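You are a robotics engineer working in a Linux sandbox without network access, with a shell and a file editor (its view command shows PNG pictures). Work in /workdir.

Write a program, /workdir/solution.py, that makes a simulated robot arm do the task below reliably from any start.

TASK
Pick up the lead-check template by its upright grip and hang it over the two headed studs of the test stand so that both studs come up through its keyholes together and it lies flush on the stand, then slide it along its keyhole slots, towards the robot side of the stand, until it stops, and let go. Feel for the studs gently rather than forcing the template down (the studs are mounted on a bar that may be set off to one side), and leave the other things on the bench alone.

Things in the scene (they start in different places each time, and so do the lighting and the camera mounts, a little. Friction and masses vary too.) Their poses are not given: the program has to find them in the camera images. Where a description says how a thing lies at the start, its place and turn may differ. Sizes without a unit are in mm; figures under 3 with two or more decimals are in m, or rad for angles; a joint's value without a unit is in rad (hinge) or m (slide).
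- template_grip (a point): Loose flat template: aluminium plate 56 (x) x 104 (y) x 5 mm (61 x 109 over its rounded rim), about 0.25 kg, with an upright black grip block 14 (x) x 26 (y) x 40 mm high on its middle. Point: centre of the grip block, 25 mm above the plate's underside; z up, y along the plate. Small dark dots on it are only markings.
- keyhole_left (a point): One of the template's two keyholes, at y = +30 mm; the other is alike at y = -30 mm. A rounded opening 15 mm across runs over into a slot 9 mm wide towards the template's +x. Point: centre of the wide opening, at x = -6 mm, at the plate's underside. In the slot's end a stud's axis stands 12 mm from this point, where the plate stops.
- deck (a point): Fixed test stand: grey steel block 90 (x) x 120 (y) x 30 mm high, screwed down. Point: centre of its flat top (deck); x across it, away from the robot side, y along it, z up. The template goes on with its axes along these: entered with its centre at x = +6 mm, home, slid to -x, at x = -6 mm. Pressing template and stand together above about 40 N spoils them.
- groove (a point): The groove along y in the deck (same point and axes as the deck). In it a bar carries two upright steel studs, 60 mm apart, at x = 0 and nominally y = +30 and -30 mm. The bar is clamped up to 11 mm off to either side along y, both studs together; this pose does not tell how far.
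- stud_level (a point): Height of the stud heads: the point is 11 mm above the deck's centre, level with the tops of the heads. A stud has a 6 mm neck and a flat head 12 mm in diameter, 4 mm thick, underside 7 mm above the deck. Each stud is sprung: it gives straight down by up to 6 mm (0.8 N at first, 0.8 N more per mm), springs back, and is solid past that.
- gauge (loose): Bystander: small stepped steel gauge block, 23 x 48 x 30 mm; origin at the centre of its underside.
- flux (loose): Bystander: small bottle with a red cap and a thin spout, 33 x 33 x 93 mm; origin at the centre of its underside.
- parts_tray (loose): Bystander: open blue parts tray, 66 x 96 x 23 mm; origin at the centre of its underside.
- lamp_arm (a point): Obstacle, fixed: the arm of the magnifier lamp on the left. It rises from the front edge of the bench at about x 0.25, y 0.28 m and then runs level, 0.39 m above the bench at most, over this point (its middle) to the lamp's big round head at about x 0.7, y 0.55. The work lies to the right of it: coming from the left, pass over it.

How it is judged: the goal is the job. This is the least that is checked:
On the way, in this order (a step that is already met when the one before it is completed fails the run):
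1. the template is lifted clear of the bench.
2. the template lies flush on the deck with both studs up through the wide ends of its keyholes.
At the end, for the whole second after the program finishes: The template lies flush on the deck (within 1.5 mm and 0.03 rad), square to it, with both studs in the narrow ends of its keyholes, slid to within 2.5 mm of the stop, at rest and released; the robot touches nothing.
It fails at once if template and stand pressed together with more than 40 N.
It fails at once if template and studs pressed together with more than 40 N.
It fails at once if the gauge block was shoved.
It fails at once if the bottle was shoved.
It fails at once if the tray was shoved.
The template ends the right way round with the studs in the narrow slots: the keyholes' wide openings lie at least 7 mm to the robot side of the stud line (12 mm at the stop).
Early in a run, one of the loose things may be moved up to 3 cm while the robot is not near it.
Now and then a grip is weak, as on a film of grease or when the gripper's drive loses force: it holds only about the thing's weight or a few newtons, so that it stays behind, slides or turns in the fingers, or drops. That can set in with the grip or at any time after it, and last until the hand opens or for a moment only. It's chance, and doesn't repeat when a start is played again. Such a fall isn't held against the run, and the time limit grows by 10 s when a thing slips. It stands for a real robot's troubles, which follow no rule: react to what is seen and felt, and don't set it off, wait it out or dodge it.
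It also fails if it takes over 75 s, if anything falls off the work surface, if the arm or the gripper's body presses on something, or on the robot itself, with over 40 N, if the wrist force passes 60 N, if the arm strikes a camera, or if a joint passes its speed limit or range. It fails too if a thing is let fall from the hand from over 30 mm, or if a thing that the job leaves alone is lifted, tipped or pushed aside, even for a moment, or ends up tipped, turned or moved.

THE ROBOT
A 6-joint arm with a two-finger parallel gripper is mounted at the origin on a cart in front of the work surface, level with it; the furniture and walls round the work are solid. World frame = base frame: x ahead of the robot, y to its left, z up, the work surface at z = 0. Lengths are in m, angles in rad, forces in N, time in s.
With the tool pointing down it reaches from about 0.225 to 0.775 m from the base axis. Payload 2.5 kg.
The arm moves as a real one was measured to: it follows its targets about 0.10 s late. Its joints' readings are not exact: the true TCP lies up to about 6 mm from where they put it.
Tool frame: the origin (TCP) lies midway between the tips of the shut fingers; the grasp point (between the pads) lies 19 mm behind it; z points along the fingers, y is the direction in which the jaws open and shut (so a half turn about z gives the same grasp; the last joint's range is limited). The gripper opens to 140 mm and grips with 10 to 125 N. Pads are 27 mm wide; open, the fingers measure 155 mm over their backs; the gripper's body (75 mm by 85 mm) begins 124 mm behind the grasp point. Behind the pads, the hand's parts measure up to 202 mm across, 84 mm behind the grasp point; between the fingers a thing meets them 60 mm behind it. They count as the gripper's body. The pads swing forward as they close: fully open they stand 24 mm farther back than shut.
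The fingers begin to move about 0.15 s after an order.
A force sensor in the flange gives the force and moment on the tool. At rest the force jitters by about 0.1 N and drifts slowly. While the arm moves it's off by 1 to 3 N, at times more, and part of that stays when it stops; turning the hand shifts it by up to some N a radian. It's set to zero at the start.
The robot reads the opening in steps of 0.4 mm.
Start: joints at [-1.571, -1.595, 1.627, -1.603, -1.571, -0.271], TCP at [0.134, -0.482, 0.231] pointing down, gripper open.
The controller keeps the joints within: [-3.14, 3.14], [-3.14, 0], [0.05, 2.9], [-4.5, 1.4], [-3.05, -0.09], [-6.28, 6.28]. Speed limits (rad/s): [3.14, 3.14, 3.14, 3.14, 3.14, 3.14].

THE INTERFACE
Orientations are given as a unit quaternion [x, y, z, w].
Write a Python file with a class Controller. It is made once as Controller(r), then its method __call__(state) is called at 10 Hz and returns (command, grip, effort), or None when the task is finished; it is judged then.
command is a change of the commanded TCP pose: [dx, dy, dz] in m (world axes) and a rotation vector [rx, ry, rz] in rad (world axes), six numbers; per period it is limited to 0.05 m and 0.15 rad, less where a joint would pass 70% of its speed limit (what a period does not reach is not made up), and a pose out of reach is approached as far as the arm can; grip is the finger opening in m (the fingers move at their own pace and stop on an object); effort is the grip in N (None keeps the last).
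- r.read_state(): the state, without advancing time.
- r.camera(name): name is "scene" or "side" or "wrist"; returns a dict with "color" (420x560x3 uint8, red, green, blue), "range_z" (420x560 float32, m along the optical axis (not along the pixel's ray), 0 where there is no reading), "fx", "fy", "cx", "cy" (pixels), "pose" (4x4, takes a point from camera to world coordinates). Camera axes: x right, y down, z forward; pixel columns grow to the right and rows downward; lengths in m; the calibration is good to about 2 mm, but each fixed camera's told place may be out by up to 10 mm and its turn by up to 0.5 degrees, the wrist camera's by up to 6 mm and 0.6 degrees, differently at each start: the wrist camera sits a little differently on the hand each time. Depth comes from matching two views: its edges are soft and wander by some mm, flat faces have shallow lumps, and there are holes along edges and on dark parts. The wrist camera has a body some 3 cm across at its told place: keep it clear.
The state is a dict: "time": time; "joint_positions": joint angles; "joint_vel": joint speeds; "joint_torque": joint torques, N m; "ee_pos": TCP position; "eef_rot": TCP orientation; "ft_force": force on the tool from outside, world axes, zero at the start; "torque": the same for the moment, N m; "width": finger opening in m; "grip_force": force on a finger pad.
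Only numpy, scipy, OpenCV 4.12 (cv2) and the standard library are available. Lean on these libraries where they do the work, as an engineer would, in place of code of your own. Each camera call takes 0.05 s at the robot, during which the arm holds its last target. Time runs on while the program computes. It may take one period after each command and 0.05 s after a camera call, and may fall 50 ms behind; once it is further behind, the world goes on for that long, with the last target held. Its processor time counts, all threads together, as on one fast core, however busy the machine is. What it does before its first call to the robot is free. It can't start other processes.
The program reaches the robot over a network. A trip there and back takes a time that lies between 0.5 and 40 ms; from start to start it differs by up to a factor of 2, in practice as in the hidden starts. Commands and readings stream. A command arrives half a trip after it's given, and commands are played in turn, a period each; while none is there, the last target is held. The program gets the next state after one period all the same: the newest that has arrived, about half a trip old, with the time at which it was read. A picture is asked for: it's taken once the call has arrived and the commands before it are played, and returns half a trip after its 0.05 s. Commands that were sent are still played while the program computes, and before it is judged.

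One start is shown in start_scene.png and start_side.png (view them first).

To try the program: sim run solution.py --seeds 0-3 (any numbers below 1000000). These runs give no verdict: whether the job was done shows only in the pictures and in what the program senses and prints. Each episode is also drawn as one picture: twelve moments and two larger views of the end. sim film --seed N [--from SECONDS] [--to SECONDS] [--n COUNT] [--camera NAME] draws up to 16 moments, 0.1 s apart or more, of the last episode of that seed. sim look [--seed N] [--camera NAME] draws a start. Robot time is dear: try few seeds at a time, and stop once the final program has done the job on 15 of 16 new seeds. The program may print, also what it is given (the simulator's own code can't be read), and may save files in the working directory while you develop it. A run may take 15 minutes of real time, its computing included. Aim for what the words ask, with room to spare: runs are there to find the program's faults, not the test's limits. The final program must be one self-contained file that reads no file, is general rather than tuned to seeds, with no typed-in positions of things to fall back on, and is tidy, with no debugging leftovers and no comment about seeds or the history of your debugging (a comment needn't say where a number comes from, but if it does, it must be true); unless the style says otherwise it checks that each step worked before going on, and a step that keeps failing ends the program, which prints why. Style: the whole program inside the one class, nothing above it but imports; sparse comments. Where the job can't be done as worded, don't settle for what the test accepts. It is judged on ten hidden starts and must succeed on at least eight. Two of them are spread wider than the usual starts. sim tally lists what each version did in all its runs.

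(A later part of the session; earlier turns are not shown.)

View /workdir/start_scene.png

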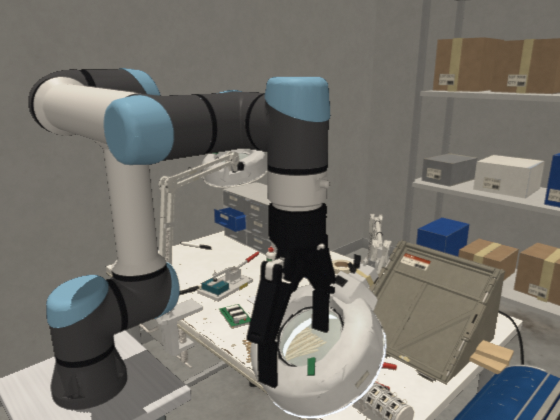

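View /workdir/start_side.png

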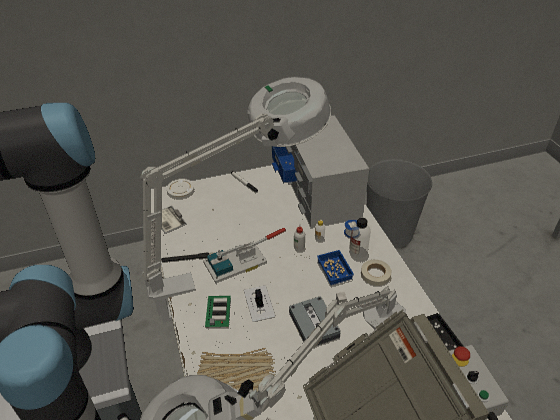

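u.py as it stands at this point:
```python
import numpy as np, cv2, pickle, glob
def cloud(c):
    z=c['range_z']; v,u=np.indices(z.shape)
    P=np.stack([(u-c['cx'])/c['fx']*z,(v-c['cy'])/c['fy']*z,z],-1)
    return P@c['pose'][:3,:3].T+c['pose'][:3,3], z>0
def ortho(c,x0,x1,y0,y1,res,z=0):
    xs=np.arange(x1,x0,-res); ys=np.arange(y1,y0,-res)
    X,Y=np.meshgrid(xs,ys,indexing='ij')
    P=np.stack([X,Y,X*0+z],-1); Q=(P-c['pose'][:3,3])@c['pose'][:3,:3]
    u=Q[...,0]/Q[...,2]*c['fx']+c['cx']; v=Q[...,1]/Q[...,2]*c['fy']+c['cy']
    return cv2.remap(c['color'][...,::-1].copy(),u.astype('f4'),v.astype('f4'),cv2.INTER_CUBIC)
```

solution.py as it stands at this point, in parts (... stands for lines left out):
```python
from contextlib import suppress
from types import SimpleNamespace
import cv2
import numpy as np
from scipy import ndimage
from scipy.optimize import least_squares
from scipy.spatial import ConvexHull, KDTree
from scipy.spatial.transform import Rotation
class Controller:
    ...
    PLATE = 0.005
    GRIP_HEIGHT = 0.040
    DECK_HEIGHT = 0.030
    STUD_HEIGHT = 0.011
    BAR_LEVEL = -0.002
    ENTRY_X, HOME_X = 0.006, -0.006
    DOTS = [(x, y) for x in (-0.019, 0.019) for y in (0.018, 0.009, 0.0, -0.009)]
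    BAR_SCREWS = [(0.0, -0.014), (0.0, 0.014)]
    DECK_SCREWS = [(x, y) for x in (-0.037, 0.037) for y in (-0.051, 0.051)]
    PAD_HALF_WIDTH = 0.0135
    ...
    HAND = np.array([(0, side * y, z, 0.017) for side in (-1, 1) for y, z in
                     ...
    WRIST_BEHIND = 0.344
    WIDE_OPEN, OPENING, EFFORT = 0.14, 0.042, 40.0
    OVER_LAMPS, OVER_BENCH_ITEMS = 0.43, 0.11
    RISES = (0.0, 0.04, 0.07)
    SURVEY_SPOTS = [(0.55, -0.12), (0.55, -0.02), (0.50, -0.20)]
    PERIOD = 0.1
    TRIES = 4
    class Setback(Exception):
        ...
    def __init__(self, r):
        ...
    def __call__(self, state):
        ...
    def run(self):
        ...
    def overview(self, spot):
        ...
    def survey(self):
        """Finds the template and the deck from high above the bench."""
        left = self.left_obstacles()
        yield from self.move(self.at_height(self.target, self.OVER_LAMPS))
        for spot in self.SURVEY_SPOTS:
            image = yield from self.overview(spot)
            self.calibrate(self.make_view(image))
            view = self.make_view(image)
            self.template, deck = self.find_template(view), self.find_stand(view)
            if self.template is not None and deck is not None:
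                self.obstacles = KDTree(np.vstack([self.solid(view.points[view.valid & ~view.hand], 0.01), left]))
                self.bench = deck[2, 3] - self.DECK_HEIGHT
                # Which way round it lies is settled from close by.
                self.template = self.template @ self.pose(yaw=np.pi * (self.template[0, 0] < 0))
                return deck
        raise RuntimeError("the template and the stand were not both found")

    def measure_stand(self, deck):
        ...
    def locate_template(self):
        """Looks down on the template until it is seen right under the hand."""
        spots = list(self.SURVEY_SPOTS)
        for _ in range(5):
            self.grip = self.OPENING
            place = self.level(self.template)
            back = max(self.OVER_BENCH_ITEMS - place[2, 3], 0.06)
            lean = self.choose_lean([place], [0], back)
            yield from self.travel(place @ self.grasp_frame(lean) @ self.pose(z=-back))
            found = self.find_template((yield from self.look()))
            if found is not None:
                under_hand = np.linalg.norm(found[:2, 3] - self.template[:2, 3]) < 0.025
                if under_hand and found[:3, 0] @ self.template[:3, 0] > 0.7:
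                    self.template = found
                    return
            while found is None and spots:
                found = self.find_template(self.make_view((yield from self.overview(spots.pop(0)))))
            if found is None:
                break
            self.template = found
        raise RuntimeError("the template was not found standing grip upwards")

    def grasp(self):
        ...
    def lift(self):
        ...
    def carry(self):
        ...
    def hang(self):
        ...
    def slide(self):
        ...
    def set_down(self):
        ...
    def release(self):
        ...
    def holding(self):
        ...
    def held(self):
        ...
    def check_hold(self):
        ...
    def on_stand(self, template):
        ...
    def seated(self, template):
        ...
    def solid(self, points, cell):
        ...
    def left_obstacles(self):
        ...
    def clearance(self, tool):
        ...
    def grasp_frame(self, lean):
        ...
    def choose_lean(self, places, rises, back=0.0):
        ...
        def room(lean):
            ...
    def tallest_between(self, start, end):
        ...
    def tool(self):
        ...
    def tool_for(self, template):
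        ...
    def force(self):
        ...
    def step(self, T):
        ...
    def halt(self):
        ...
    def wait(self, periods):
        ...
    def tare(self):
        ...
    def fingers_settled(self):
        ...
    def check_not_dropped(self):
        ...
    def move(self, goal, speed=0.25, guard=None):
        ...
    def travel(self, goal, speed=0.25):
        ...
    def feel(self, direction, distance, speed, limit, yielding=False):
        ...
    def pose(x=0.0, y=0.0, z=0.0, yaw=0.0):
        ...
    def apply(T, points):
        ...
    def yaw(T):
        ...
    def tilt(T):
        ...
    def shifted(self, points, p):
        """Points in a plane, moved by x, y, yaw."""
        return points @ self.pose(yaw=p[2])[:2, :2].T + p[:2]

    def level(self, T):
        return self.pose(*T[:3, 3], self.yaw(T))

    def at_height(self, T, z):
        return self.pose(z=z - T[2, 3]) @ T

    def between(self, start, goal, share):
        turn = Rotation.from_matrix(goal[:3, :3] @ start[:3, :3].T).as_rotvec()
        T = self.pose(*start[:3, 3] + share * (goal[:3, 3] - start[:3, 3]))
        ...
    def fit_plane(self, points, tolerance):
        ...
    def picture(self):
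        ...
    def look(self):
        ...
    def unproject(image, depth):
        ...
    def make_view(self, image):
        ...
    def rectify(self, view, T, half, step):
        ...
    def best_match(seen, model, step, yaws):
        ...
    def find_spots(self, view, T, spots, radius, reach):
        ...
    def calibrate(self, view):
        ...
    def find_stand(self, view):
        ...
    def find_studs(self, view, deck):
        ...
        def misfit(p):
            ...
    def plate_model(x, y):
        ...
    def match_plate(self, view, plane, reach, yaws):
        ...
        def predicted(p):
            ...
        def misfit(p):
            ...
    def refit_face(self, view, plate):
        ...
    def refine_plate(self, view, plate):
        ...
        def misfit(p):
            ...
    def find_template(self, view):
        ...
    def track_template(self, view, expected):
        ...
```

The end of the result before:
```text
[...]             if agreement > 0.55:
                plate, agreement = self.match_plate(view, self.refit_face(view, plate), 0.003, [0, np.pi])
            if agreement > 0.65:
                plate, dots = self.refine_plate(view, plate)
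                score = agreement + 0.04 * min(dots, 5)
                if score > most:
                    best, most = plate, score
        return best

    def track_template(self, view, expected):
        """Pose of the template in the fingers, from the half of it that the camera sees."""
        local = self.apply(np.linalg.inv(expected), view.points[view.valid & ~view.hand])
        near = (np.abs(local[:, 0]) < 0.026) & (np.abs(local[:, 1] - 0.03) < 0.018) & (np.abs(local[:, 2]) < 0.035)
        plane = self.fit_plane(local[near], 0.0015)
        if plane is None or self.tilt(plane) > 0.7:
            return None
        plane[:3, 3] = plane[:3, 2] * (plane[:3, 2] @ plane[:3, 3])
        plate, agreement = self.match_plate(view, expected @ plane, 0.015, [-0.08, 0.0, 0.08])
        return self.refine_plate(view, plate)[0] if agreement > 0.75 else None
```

```bash
cd /workdir; cat > off3.py <<'E'
from u import *
import solution
from solution import Controller
ls=solution.least_squares; costs=[]
def w(*a,**k):
    r=ls(*a,**k)
    if 'max_nfev' in k: costs.append(r.cost)
    return r
solution.least_squares=w
class C(Controller):
    def __init__(s): s.rng=np.random.default_rng(0)
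    def match_plate(s,v,p,reach,y):
        r=super().match_plate(v,p,reach,y)
        if reach==.003 and r[1]>.8: s.m=round(abs(costs[-1]-costs[-2])),round(min(costs[-2:]))
        return r
out=[]
for f in sorted(glob.glob('d/r_*')):
    d=pickle.load(open(f,'rb')); c=C(); c.mount=d['mount']; c.told_mount=d['told']
    for ph,t,im,h in d['images']:
        if ph=='locate_template':
            T=c.find_template(c.make_view(im)); out.append((c.m,round(float(c.yaw(T)),2)))
print(len(out),sorted(out)[:10],max(abs(o[1]) for o in out))
E
OMP_NUM_THREADS=1 python3 off3.py; sim run solution.py --seeds 100-107
```

```text
56 [((9, 102), -0.38), ((80, 98), -0.17), ((92, 115), 0.23), ((92, 119), 0.24), ((98, 67), -0.06), ((102, 107), 0.24), ((107, 74), 0.2), ((108, 73), 0.19), ((108, 76), 0.23), ((108, 101), 0.19)] 0.42
seed 100: ran (49.39 s, 1.28 s of it while the program computed)
  peaks (forces smoothed over 0.04 s; joint_speed as a share of its limit): {'wrist_N': 6.86, 'joint_speed': 0.26}
  printed:
    16.1 s: the template slipped as it was lifted
    24.0 s: the template slipped as it was lifted
    The template lies flush on the deck, 0.3 mm from its stop.
seed 101: ran (32.36 s, 1.07 s of it while the program computed)
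  peaks (forces smoothed over 0.04 s; joint_speed as a share of its limit): {'wrist_N': 6.94, 'joint_speed': 0.26}
  printed:
    The template lies flush on the deck, 0.5 mm from its stop.
seed 102: ran (32.19 s, 0.47 s of it while the program computed)
  peaks (forces smoothed over 0.04 s; joint_speed as a share of its limit): {'wrist_N': 6.02, 'joint_speed': 0.26}
  printed:
    The template lies flush on the deck, 0.7 mm from its stop.
seed 103: ran (32.41 s, 1.3 s of it while the program computed)
  peaks (forces smoothed over 0.04 s; joint_speed as a share of its limit): {'wrist_N': 5.93, 'joint_speed': 0.26}
  printed:
    The template lies flush on the deck, 0.3 mm from its stop.
seed 104: ran (31.62 s, 0.53 s of it while the program computed)
  peaks (forces smoothed over 0.04 s; joint_speed as a share of its limit): {'wrist_N': 6.35, 'joint_speed': 0.26}
  printed:
    The template lies flush on the deck, 0.3 mm from its stop.
seed 105: ran (31.78 s, 0.66 s of it while the program computed)
  peaks (forces smoothed over 0.04 s; joint_speed as a share of its limit): {'wrist_N': 6.62, 'joint_speed': 0.26}
  printed:
    The template lies flush on the deck, 0.4 mm from its stop.
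seed 106: ran (31.67 s, 0.54 s of it while the program computed)
  peaks (forces smoothed over 0.04 s; joint_speed as a share of its limit): {'wrist_N': 6.01, 'joint_speed': 0.26}
  printed:
    The template lies flush on the deck, 0.3 mm from its stop.
seed 107: ran (31.78 s, 0.68 s of it while the program computed)
  peaks (forces smoothed over 0.04 s; joint_speed as a share of its limit): {'wrist_N': 6.15, 'joint_speed': 0.26}
  printed:
    The template lies flush on the deck, 0.7 mm from its stop.
seed 100 drawn, picture: /workdir/pics/film_36_100.png
seed 101 drawn, picture: /workdir/pics/film_36_101.png
seed 102 drawn, picture: /workdir/pics/film_36_102.png
seed 103 drawn, picture: /workdir/pics/film_36_103.png
seed 104 drawn, picture: /workdir/pics/film_36_104.png
seed 105 drawn, picture: /workdir/pics/film_36_105.png
seed 106 drawn, picture: /workdir/pics/film_36_106.png
seed 107 drawn, picture: /workdir/pics/film_36_107.png
8 run
```

```bash
cd /workdir; sim film --seed 100 --from 14 --to 33 --n 16 --camera wrist; sim tally | tail -4
```

```text
picture: /workdir/pics/part_1_100.png
version 11, dev.py: 2 runs, on seeds 11,35; peak wrist force 7 N, highest fall 21 mm, largest shift of a thing to be left alone 0 mm
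version 12, dev.py: 1 runs, on seeds 12; peak wrist force 7 N, highest fall 0 mm, largest shift of a thing to be left alone 0 mm
version 13, dev.py: 1 runs, on seeds 35; peak wrist force 6 N, highest fall 0 mm, largest shift of a thing to be left alone 0 mm
version 14, solution.py as it stands: 8 runs, on seeds 100-107; peak wrist force 7 N, highest fall 0 mm, largest shift of a thing to be left alone 0 mm
```

View /workdir/pics/part_1_100.png

```bash
cd /workdir; python3 mkdev.py; sim run dev.py --seeds 100
```

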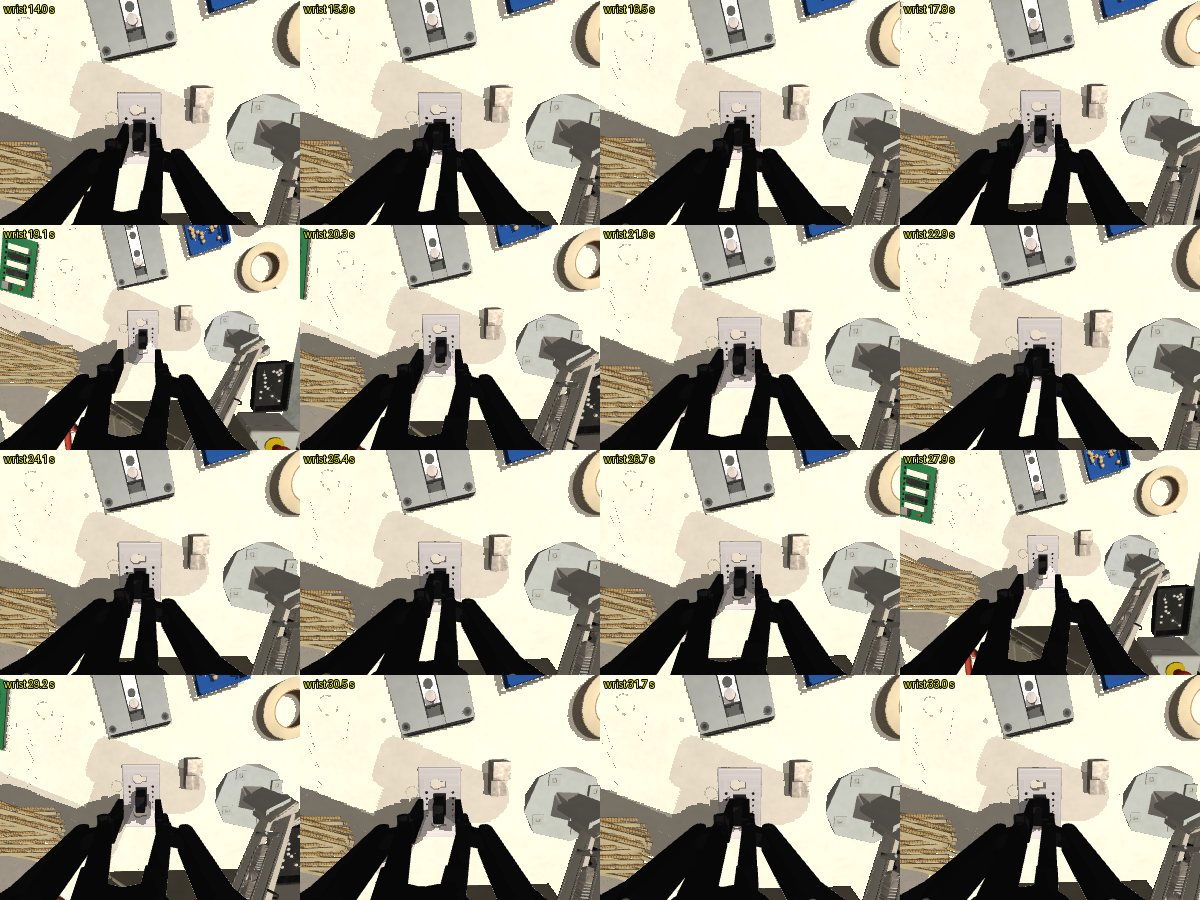

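```text
seed 100: ran (32.52 s, 1.21 s of it while the program computed)
  peaks (forces smoothed over 0.04 s; joint_speed as a share of its limit): {'wrist_N': 7.0, 'joint_speed': 0.26}
  printed:
    5.8 template 619.72 -133.18 3.62 | -0.001 -0.014 0.002 [0.87, 0.53, 0.02, 0.9, 0.9] 6
    8.9 studs 607.68 32.38 27.71 | 0.000 0.000 0.218 [2, 2] mount [ 8.  -2.1  0. ]
    10.8 template 617.59 -133.35 2.79 | 0.001 0.001 0.000 [0.96, 0.96] 8
    14.5 grasp held -0.47 0.24 -0.23 | -0.001 0.001 -0.001 :: 617.29 -133.17 2.75 | -0.001 0.001 -0.001 [0.98] 5 w 12.1 gf 42
    15.7 lift held 0.04 0.00 -0.04 | 0.000 0.000 -0.001 :: 617.00 -133.02 16.27 | 0.001 0.001 -0.002 [1.0] 5 w 12.1 gf 41
    18.2 carry held -0.03 0.06 0.05 | -0.001 -0.000 -0.002 :: on stand 5.82 0.14 45.80 | -0.001 0.000 -0.002 [0.99] 5 w 12.1 gf 41
    19.7 hang held -0.01 0.02 0.04 | -0.001 -0.001 -0.000 :: on stand 5.83 0.09 17.78 | -0.001 -0.000 -0.000 [0.99] 5 w 12.1 gf 41
    22.0 hang feel False [-0.   0.2 -0.3] on stand 6.00 0.00 14.00 | 0.000 0.000 -0.000
    23.3 hang feel False [-0.1  0.3 -0.2] on stand 6.00 0.00 6.50 | 0.000 0.000 -0.000
    24.3 hang feel True [-0.8  0.2  4.9] on stand 6.01 -0.01 5.00 | -0.000 -0.000 0.000
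    24.6 hang held -0.00 -0.04 -0.05 | -0.001 0.002 0.001 :: on stand 6.06 -0.07 5.00 | -0.002 0.001 0.001 [0.98] 5 w 12.1 gf 41
    26.6 slide feel False [ 1.3  0.2 -0.7] on stand -4.00 -0.06 4.95 | -0.000 -0.000 0.001
    28.5 slide feel True [ 6.4  0.8 -3.3] on stand -6.65 -0.06 5.20 | -0.000 -0.002 0.001
    30.7 template on stand -5.63 -0.14 5.01 | -0.001 0.000 0.001 [0.63, 0.37, 0.12, 0.0, 0.0, 0.97, 0.96] 7
    The template lies flush on the deck, 0.4 mm from its stop.
    min clearance (60, 'carry')
    d/r_1799215645000.pkl
seed 100 drawn, picture: /workdir/pics/film_37_100.png
1 run
```

```bash
cd /workdir; python3 - <<'E'
s=open('solution.py').read()
def rep(a,b):
    global s
    assert s.count(a)==1,(s.count(a),a); s=s.replace(a,b)
def between(a,b,new):
    global s
    i=s.index(a); j=s.index(b); s=s[:i]+new+s[j:]
rep("TRIES = 4","TRIES = 6")
between("                # Which way round it lies","                return deck","                self.template = self.facing(self.template, deck)\n")
between("            if found is not None:\n                under_hand","        raise RuntimeError(\"the template was not found standing",'''            # Only a close, centred view tells reliably which way round it lies.
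            if found is not None and np.linalg.norm(found[:2, 3] - place[:2, 3]) < 0.02:
                self.template = found
                if found[:3, 0] @ place[:3, 0] > 0.7:
                    return
                continue
            while found is None and spots:
                found = self.find_template(self.make_view((yield from self.overview(spots.pop(0)))))
            if found is None:
                break
            self.template = self.facing(found, place)
''')
rep('''    def at_height(self''','''    def facing(self, T, other):
        """T or its half turn, whichever points the same way as the other pose."""
        return T if T[:3, 0] @ other[:3, 0] > 0 else T @ self.pose(yaw=np.pi)

    def at_height(self''')
open('solution.py','w').write(s)
E
sed -n 98,145p solution.py; sim run solution.py --seeds 200-207 | grep -v drawn
```

```text
        return (yield from self.picture())

    def survey(self):
        """Finds the template and the deck from high above the bench."""
        left = self.left_obstacles()
        yield from self.move(self.at_height(self.target, self.OVER_LAMPS))
        for spot in self.SURVEY_SPOTS:
            image = yield from self.overview(spot)
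            self.calibrate(self.make_view(image))
            view = self.make_view(image)
            self.template, deck = self.find_template(view), self.find_stand(view)
            if self.template is not None and deck is not None:
                self.obstacles = KDTree(np.vstack([self.solid(view.points[view.valid & ~view.hand], 0.01), left]))
                self.bench = deck[2, 3] - self.DECK_HEIGHT
                self.template = self.facing(self.template, deck)
                return deck
        raise RuntimeError("the template and the stand were not both found")

    def measure_stand(self, deck):
        """Looks from almost the pose of the insertion, so that arm and camera errors cancel."""
        self.grip = self.OPENING
        self.lean = self.choose_lean([self.template, deck @ self.pose(self.ENTRY_X)], self.RISES)
        for x, y, z in [(0.004, 0.0, 0.025), (0.0, -0.008, 0.04), (-0.004, 0.008, 0.06)]:
            yield from self.move(deck @ self.pose(x, y, z) @ self.grasp_frame(self.lean), guard=25)
            self.stand = self.find_studs((yield from self.look()), deck)
            if self.stand is not None:
                return
        raise RuntimeError("the studs were not found")

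    def locate_template(self):
        """Looks down on the template until it is seen right under the hand."""
        spots = list(self.SURVEY_SPOTS)
        for _ in range(5):
            self.grip = self.OPENING
            place = self.level(self.template)
            back = max(self.OVER_BENCH_ITEMS - place[2, 3], 0.06)
            lean = self.choose_lean([place], [0], back)
            yield from self.travel(place @ self.grasp_frame(lean) @ self.pose(z=-back))
            found = self.find_template((yield from self.look()))
            # Only a close, centred view tells reliably which way round it lies.
            if found is not None and np.linalg.norm(found[:2, 3] - place[:2, 3]) < 0.02:
                self.template = found
                if found[:3, 0] @ place[:3, 0] > 0.7:
                    return
                continue
            while found is None and spots:
                found = self.find_template(self.make_view((yield from self.overview(spots.pop(0)))))
            if found is None:
seed 200: ran (40.19 s, 1.27 s of it while the program computed)
  peaks (forces smoothed over 0.04 s; joint_speed as a share of its limit): {'wrist_N': 6.46, 'joint_speed': 0.26}
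  printed:
    15.9 s: the template slipped as it was lifted
    The template lies flush on the deck, 0.2 mm from its stop.
seed 201: ran (32.52 s, 0.99 s of it while the program computed)
  peaks (forces smoothed over 0.04 s; joint_speed as a share of its limit): {'wrist_N': 6.66, 'joint_speed': 0.26}
  printed:
    The template lies flush on the deck, 0.3 mm from its stop.
seed 202: ran (32.37 s, 1.16 s of it while the program computed)
  peaks (forces smoothed over 0.04 s; joint_speed as a share of its limit): {'wrist_N': 7.15, 'joint_speed': 0.26}
  printed:
    The template lies flush on the deck, 0.8 mm from its stop.
seed 203: ran (32.02 s, 0.72 s of it while the program computed)
  peaks (forces smoothed over 0.04 s; joint_speed as a share of its limit): {'wrist_N': 6.15, 'joint_speed': 0.26}
  printed:
    The template lies flush on the deck, 0.0 mm from its stop.
seed 204: ran (32.97 s, 0.95 s of it while the program computed)
  peaks (forces smoothed over 0.04 s; joint_speed as a share of its limit): {'wrist_N': 7.04, 'joint_speed': 0.26}
  printed:
    The template lies flush on the deck, 0.1 mm from its stop.
seed 205: ran (31.8 s, 0.81 s of it while the program computed)
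  peaks (forces smoothed over 0.04 s; joint_speed as a share of its limit): {'wrist_N': 5.75, 'joint_speed': 0.26}
  printed:
    The template lies flush on the deck, 0.4 mm from its stop.
seed 206: ran (31.95 s, 0.94 s of it while the program computed)
  peaks (forces smoothed over 0.04 s; joint_speed as a share of its limit): {'wrist_N': 6.93, 'joint_speed': 0.26}
  printed:
    The template lies flush on the deck, 0.6 mm from its stop.
seed 207: ran (31.95 s, 0.82 s of it while the program computed)
  peaks (forces smoothed over 0.04 s; joint_speed as a share of its limit): {'wrist_N': 7.17, 'joint_speed': 0.26}
  printed:
    The template lies flush on the deck, 0.4 mm from its stop.
8 run
```

```bash
cd /workdir; sim run solution.py --seeds 208-215 | grep -v drawn; sim tally; python3 - <<'E'
import cv2,numpy as np,glob
ims=[]
for s in range(200,216):
    m=cv2.imread(sorted(glob.glob('/workdir/pics/film_*_%d.png'%s))[-1])
    c=cv2.resize(m[675+140:675+320,200:380],(420,420),interpolation=cv2.INTER_CUBIC); cv2.putText(c,str(s),(5,25),0,.8,(0,0,255),2); ims.append(c)
cv2.imwrite('/workdir/o1.png',np.vstack([np.hstack(ims[i:i+4]) for i in range(0,16,4)]))
E
```

View /workdir/o1.png

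```text
seed 208: ran (32.51 s, 1.07 s of it while the program computed)
  peaks (forces smoothed over 0.04 s; joint_speed as a share of its limit): {'wrist_N': 7.08, 'joint_speed': 0.26}
  printed:
    The template lies flush on the deck, 0.5 mm from its stop.
seed 209: ran (31.78 s, 0.79 s of it while the program computed)
  peaks (forces smoothed over 0.04 s; joint_speed as a share of its limit): {'wrist_N': 7.17, 'joint_speed': 0.26}
  printed:
    The template lies flush on the deck, 0.8 mm from its stop.
seed 210: ran (32.38 s, 0.9 s of it while the program computed)
  peaks (forces smoothed over 0.04 s; joint_speed as a share of its limit): {'wrist_N': 7.21, 'joint_speed': 0.26}
  printed:
    The template lies flush on the deck, 0.6 mm from its stop.
seed 211: ran (31.53 s, 0.85 s of it while the program computed)
  peaks (forces smoothed over 0.04 s; joint_speed as a share of its limit): {'wrist_N': 7.15, 'joint_speed': 0.26}
  printed:
    The template lies flush on the deck, 0.5 mm from its stop.
seed 212: ran (32.41 s, 0.97 s of it while the program computed)
  peaks (forces smoothed over 0.04 s; joint_speed as a share of its limit): {'wrist_N': 6.72, 'joint_speed': 0.26}
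  printed:
    The template lies flush on the deck, 0.5 mm from its stop.
seed 213: ran (32.64 s, 0.8 s of it while the program computed)
  peaks (forces smoothed over 0.04 s; joint_speed as a share of its limit): {'wrist_N': 6.01, 'joint_speed': 0.26}
  printed:
    The template lies flush on the deck, 0.5 mm from its stop.
seed 214: ran (32.12 s, 0.78 s of it while the program computed)
  peaks (forces smoothed over 0.04 s; joint_speed as a share of its limit): {'wrist_N': 7.29, 'joint_speed': 0.26}
  printed:
    The template lies flush on the deck, 0.4 mm from its stop.
seed 215: ran (40.28 s, 0.75 s of it while the program computed)
  peaks (forces smoothed over 0.04 s; joint_speed as a share of its limit): {'wrist_N': 6.28, 'joint_speed': 0.26}
  printed:
    15.8 s: the template slipped as it was lifted
    The template lies flush on the deck, 0.7 mm from its stop.
8 run
versions 1-4: 15 runs
version 5, dev.py: 1 runs, on seeds 6; peak wrist force 8 N, highest fall 0 mm, largest shift of a thing to be left alone 0 mm
version 6, dev.py: 4 runs, on seeds 21,26,28,37; peak wrist force 7 N, highest fall 0 mm, largest shift of a thing to be left alone 0 mm
version 7, dev.py: 1 runs, on seeds 8; peak wrist force 8 N, highest fall 0 mm, largest shift of a thing to be left alone 0 mm
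version 8, dev.py: 1 runs, on seeds 9; peak wrist force 7 N, highest fall 21 mm, largest shift of a thing to be left alone 0 mm
version 9, dev.py: 1 runs, on seeds 10; peak wrist force 22 N, highest fall 16 mm, largest shift of a thing to be left alone 0 mm
version 10, dev.py: 1 runs, on seeds 10; peak wrist force 8 N, highest fall 16 mm, largest shift of a thing to be left alone 0 mm
version 11, dev.py: 2 runs, on seeds 11,35; peak wrist force 7 N, highest fall 21 mm, largest shift of a thing to be left alone 0 mm
version 12, dev.py: 1 runs, on seeds 12; peak wrist force 7 N, highest fall 0 mm, largest shift of a thing to be left alone 0 mm
version 13, dev.py: 1 runs, on seeds 35; peak wrist force 6 N, highest fall 0 mm, largest shift of a thing to be left alone 0 mm
version 14, solution.py: 8 runs, on seeds 100-107; peak wrist force 7 N, highest fall 0 mm, largest shift of a thing to be left alone 0 mm
version 15, dev.py: 1 runs, on seeds 100; peak wrist force 7 N, highest fall 0 mm, largest shift of a thing to be left alone 0 mm
version 16, solution.py as it stands: 16 runs, on seeds 200-215; peak wrist force 7 N, highest fall 0 mm, largest shift of a thing to be left alone 0 mm
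```

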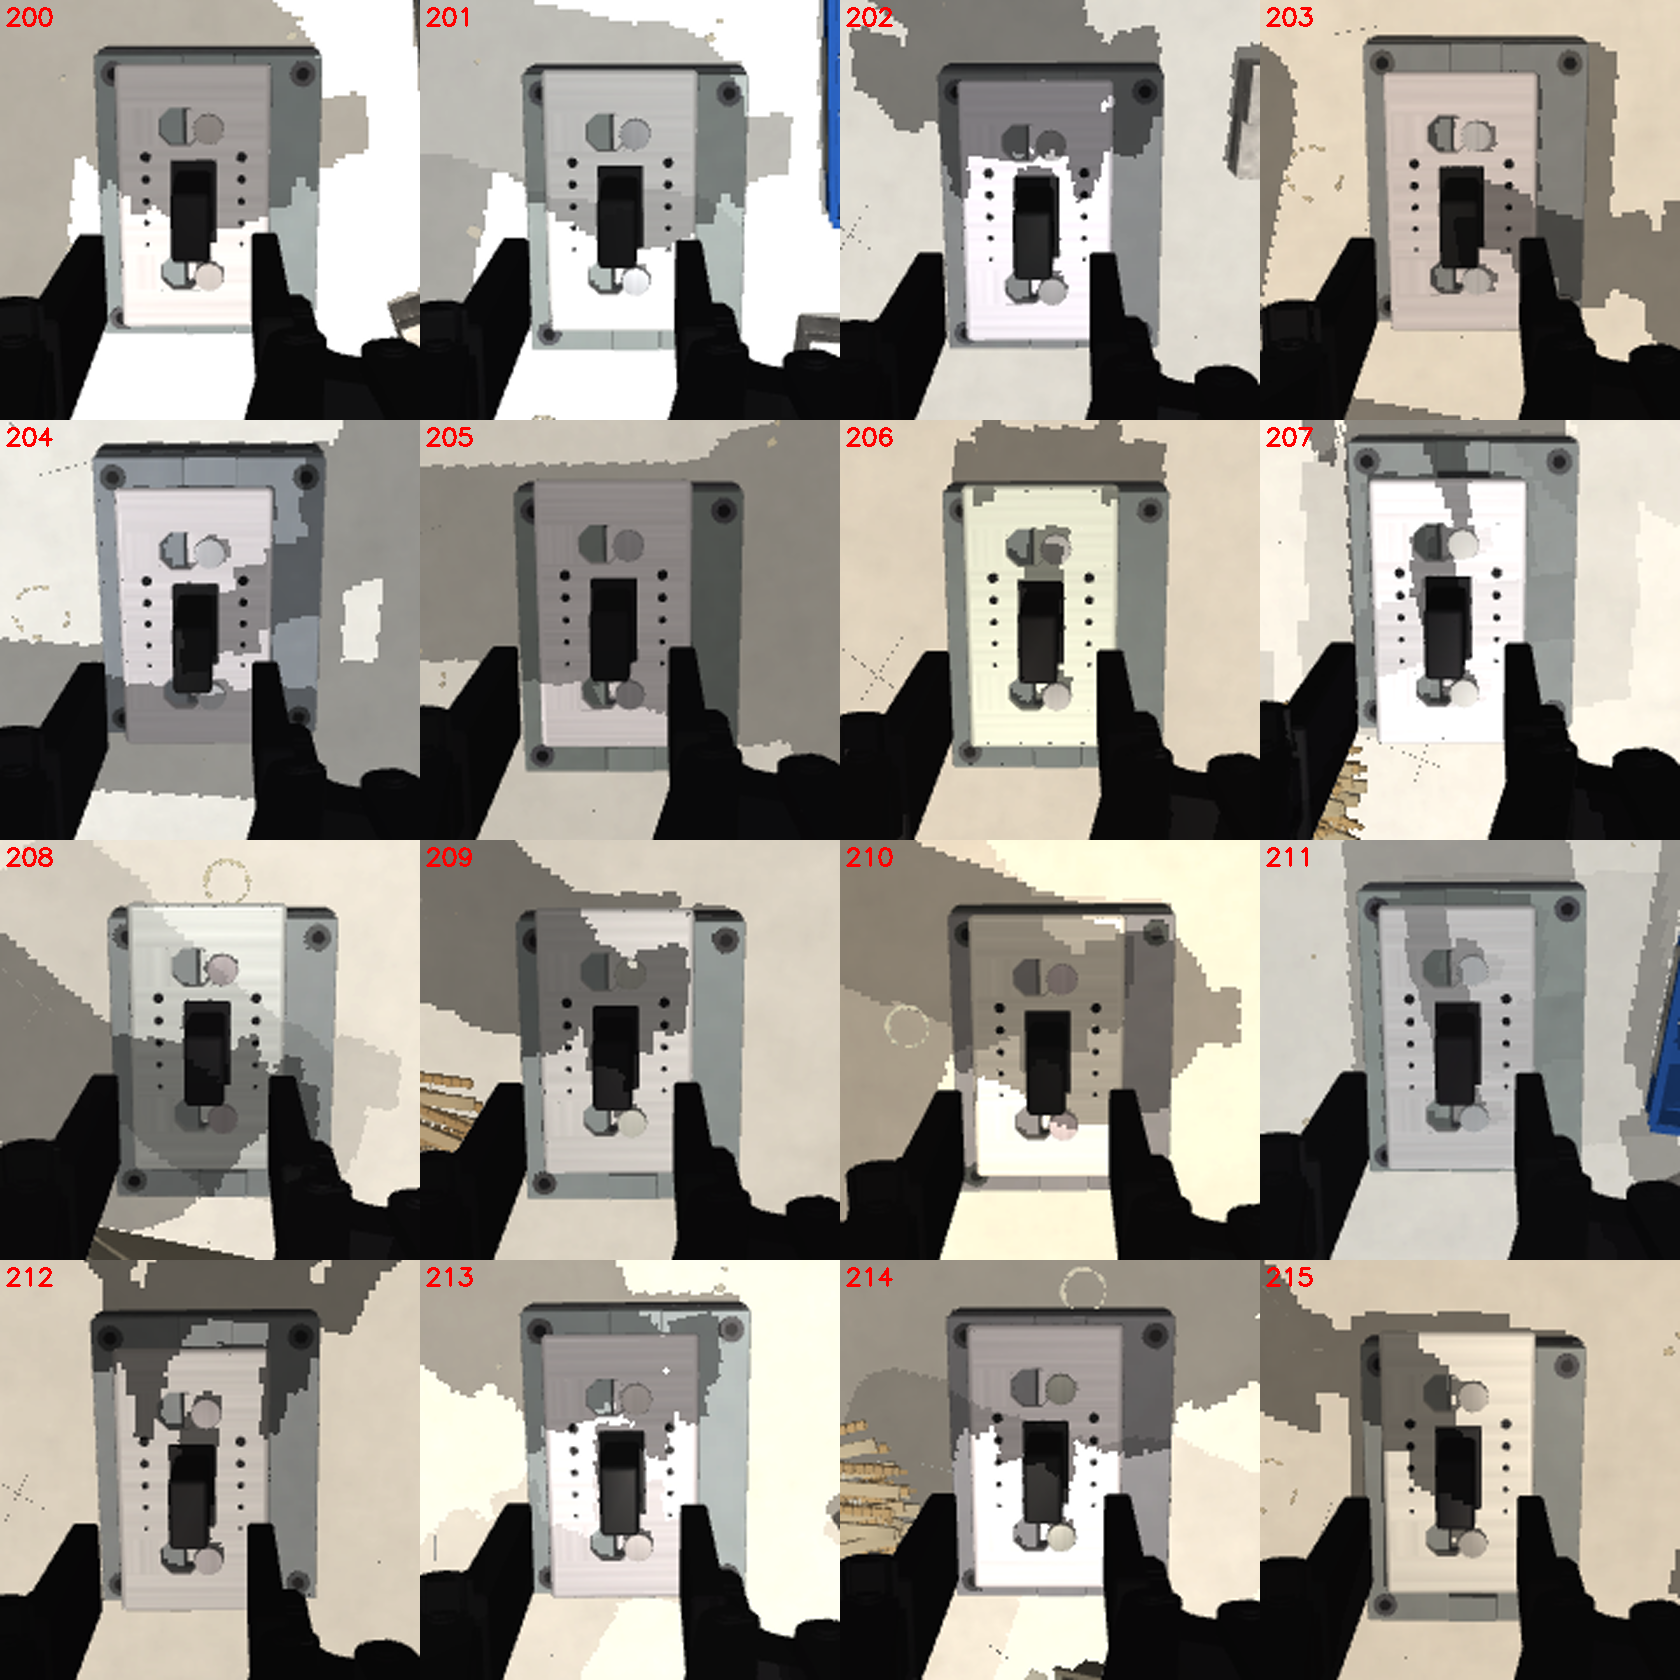

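```bash
cd /workdir; rm -rf d __pycache__ a[0-9]*.py off*.py x*.py grab*.py dev.py mkdev.py tr.py im.py u.py o[0-9].png; ls; sim tally | tail -1
```

```text
pics
solution.py
start_scene.png
start_side.png
version 16, solution.py as it stands: 16 runs, on seeds 200-215; peak wrist force 7 N, highest fall 0 mm, largest shift of a thing to be left alone 0 mm
```

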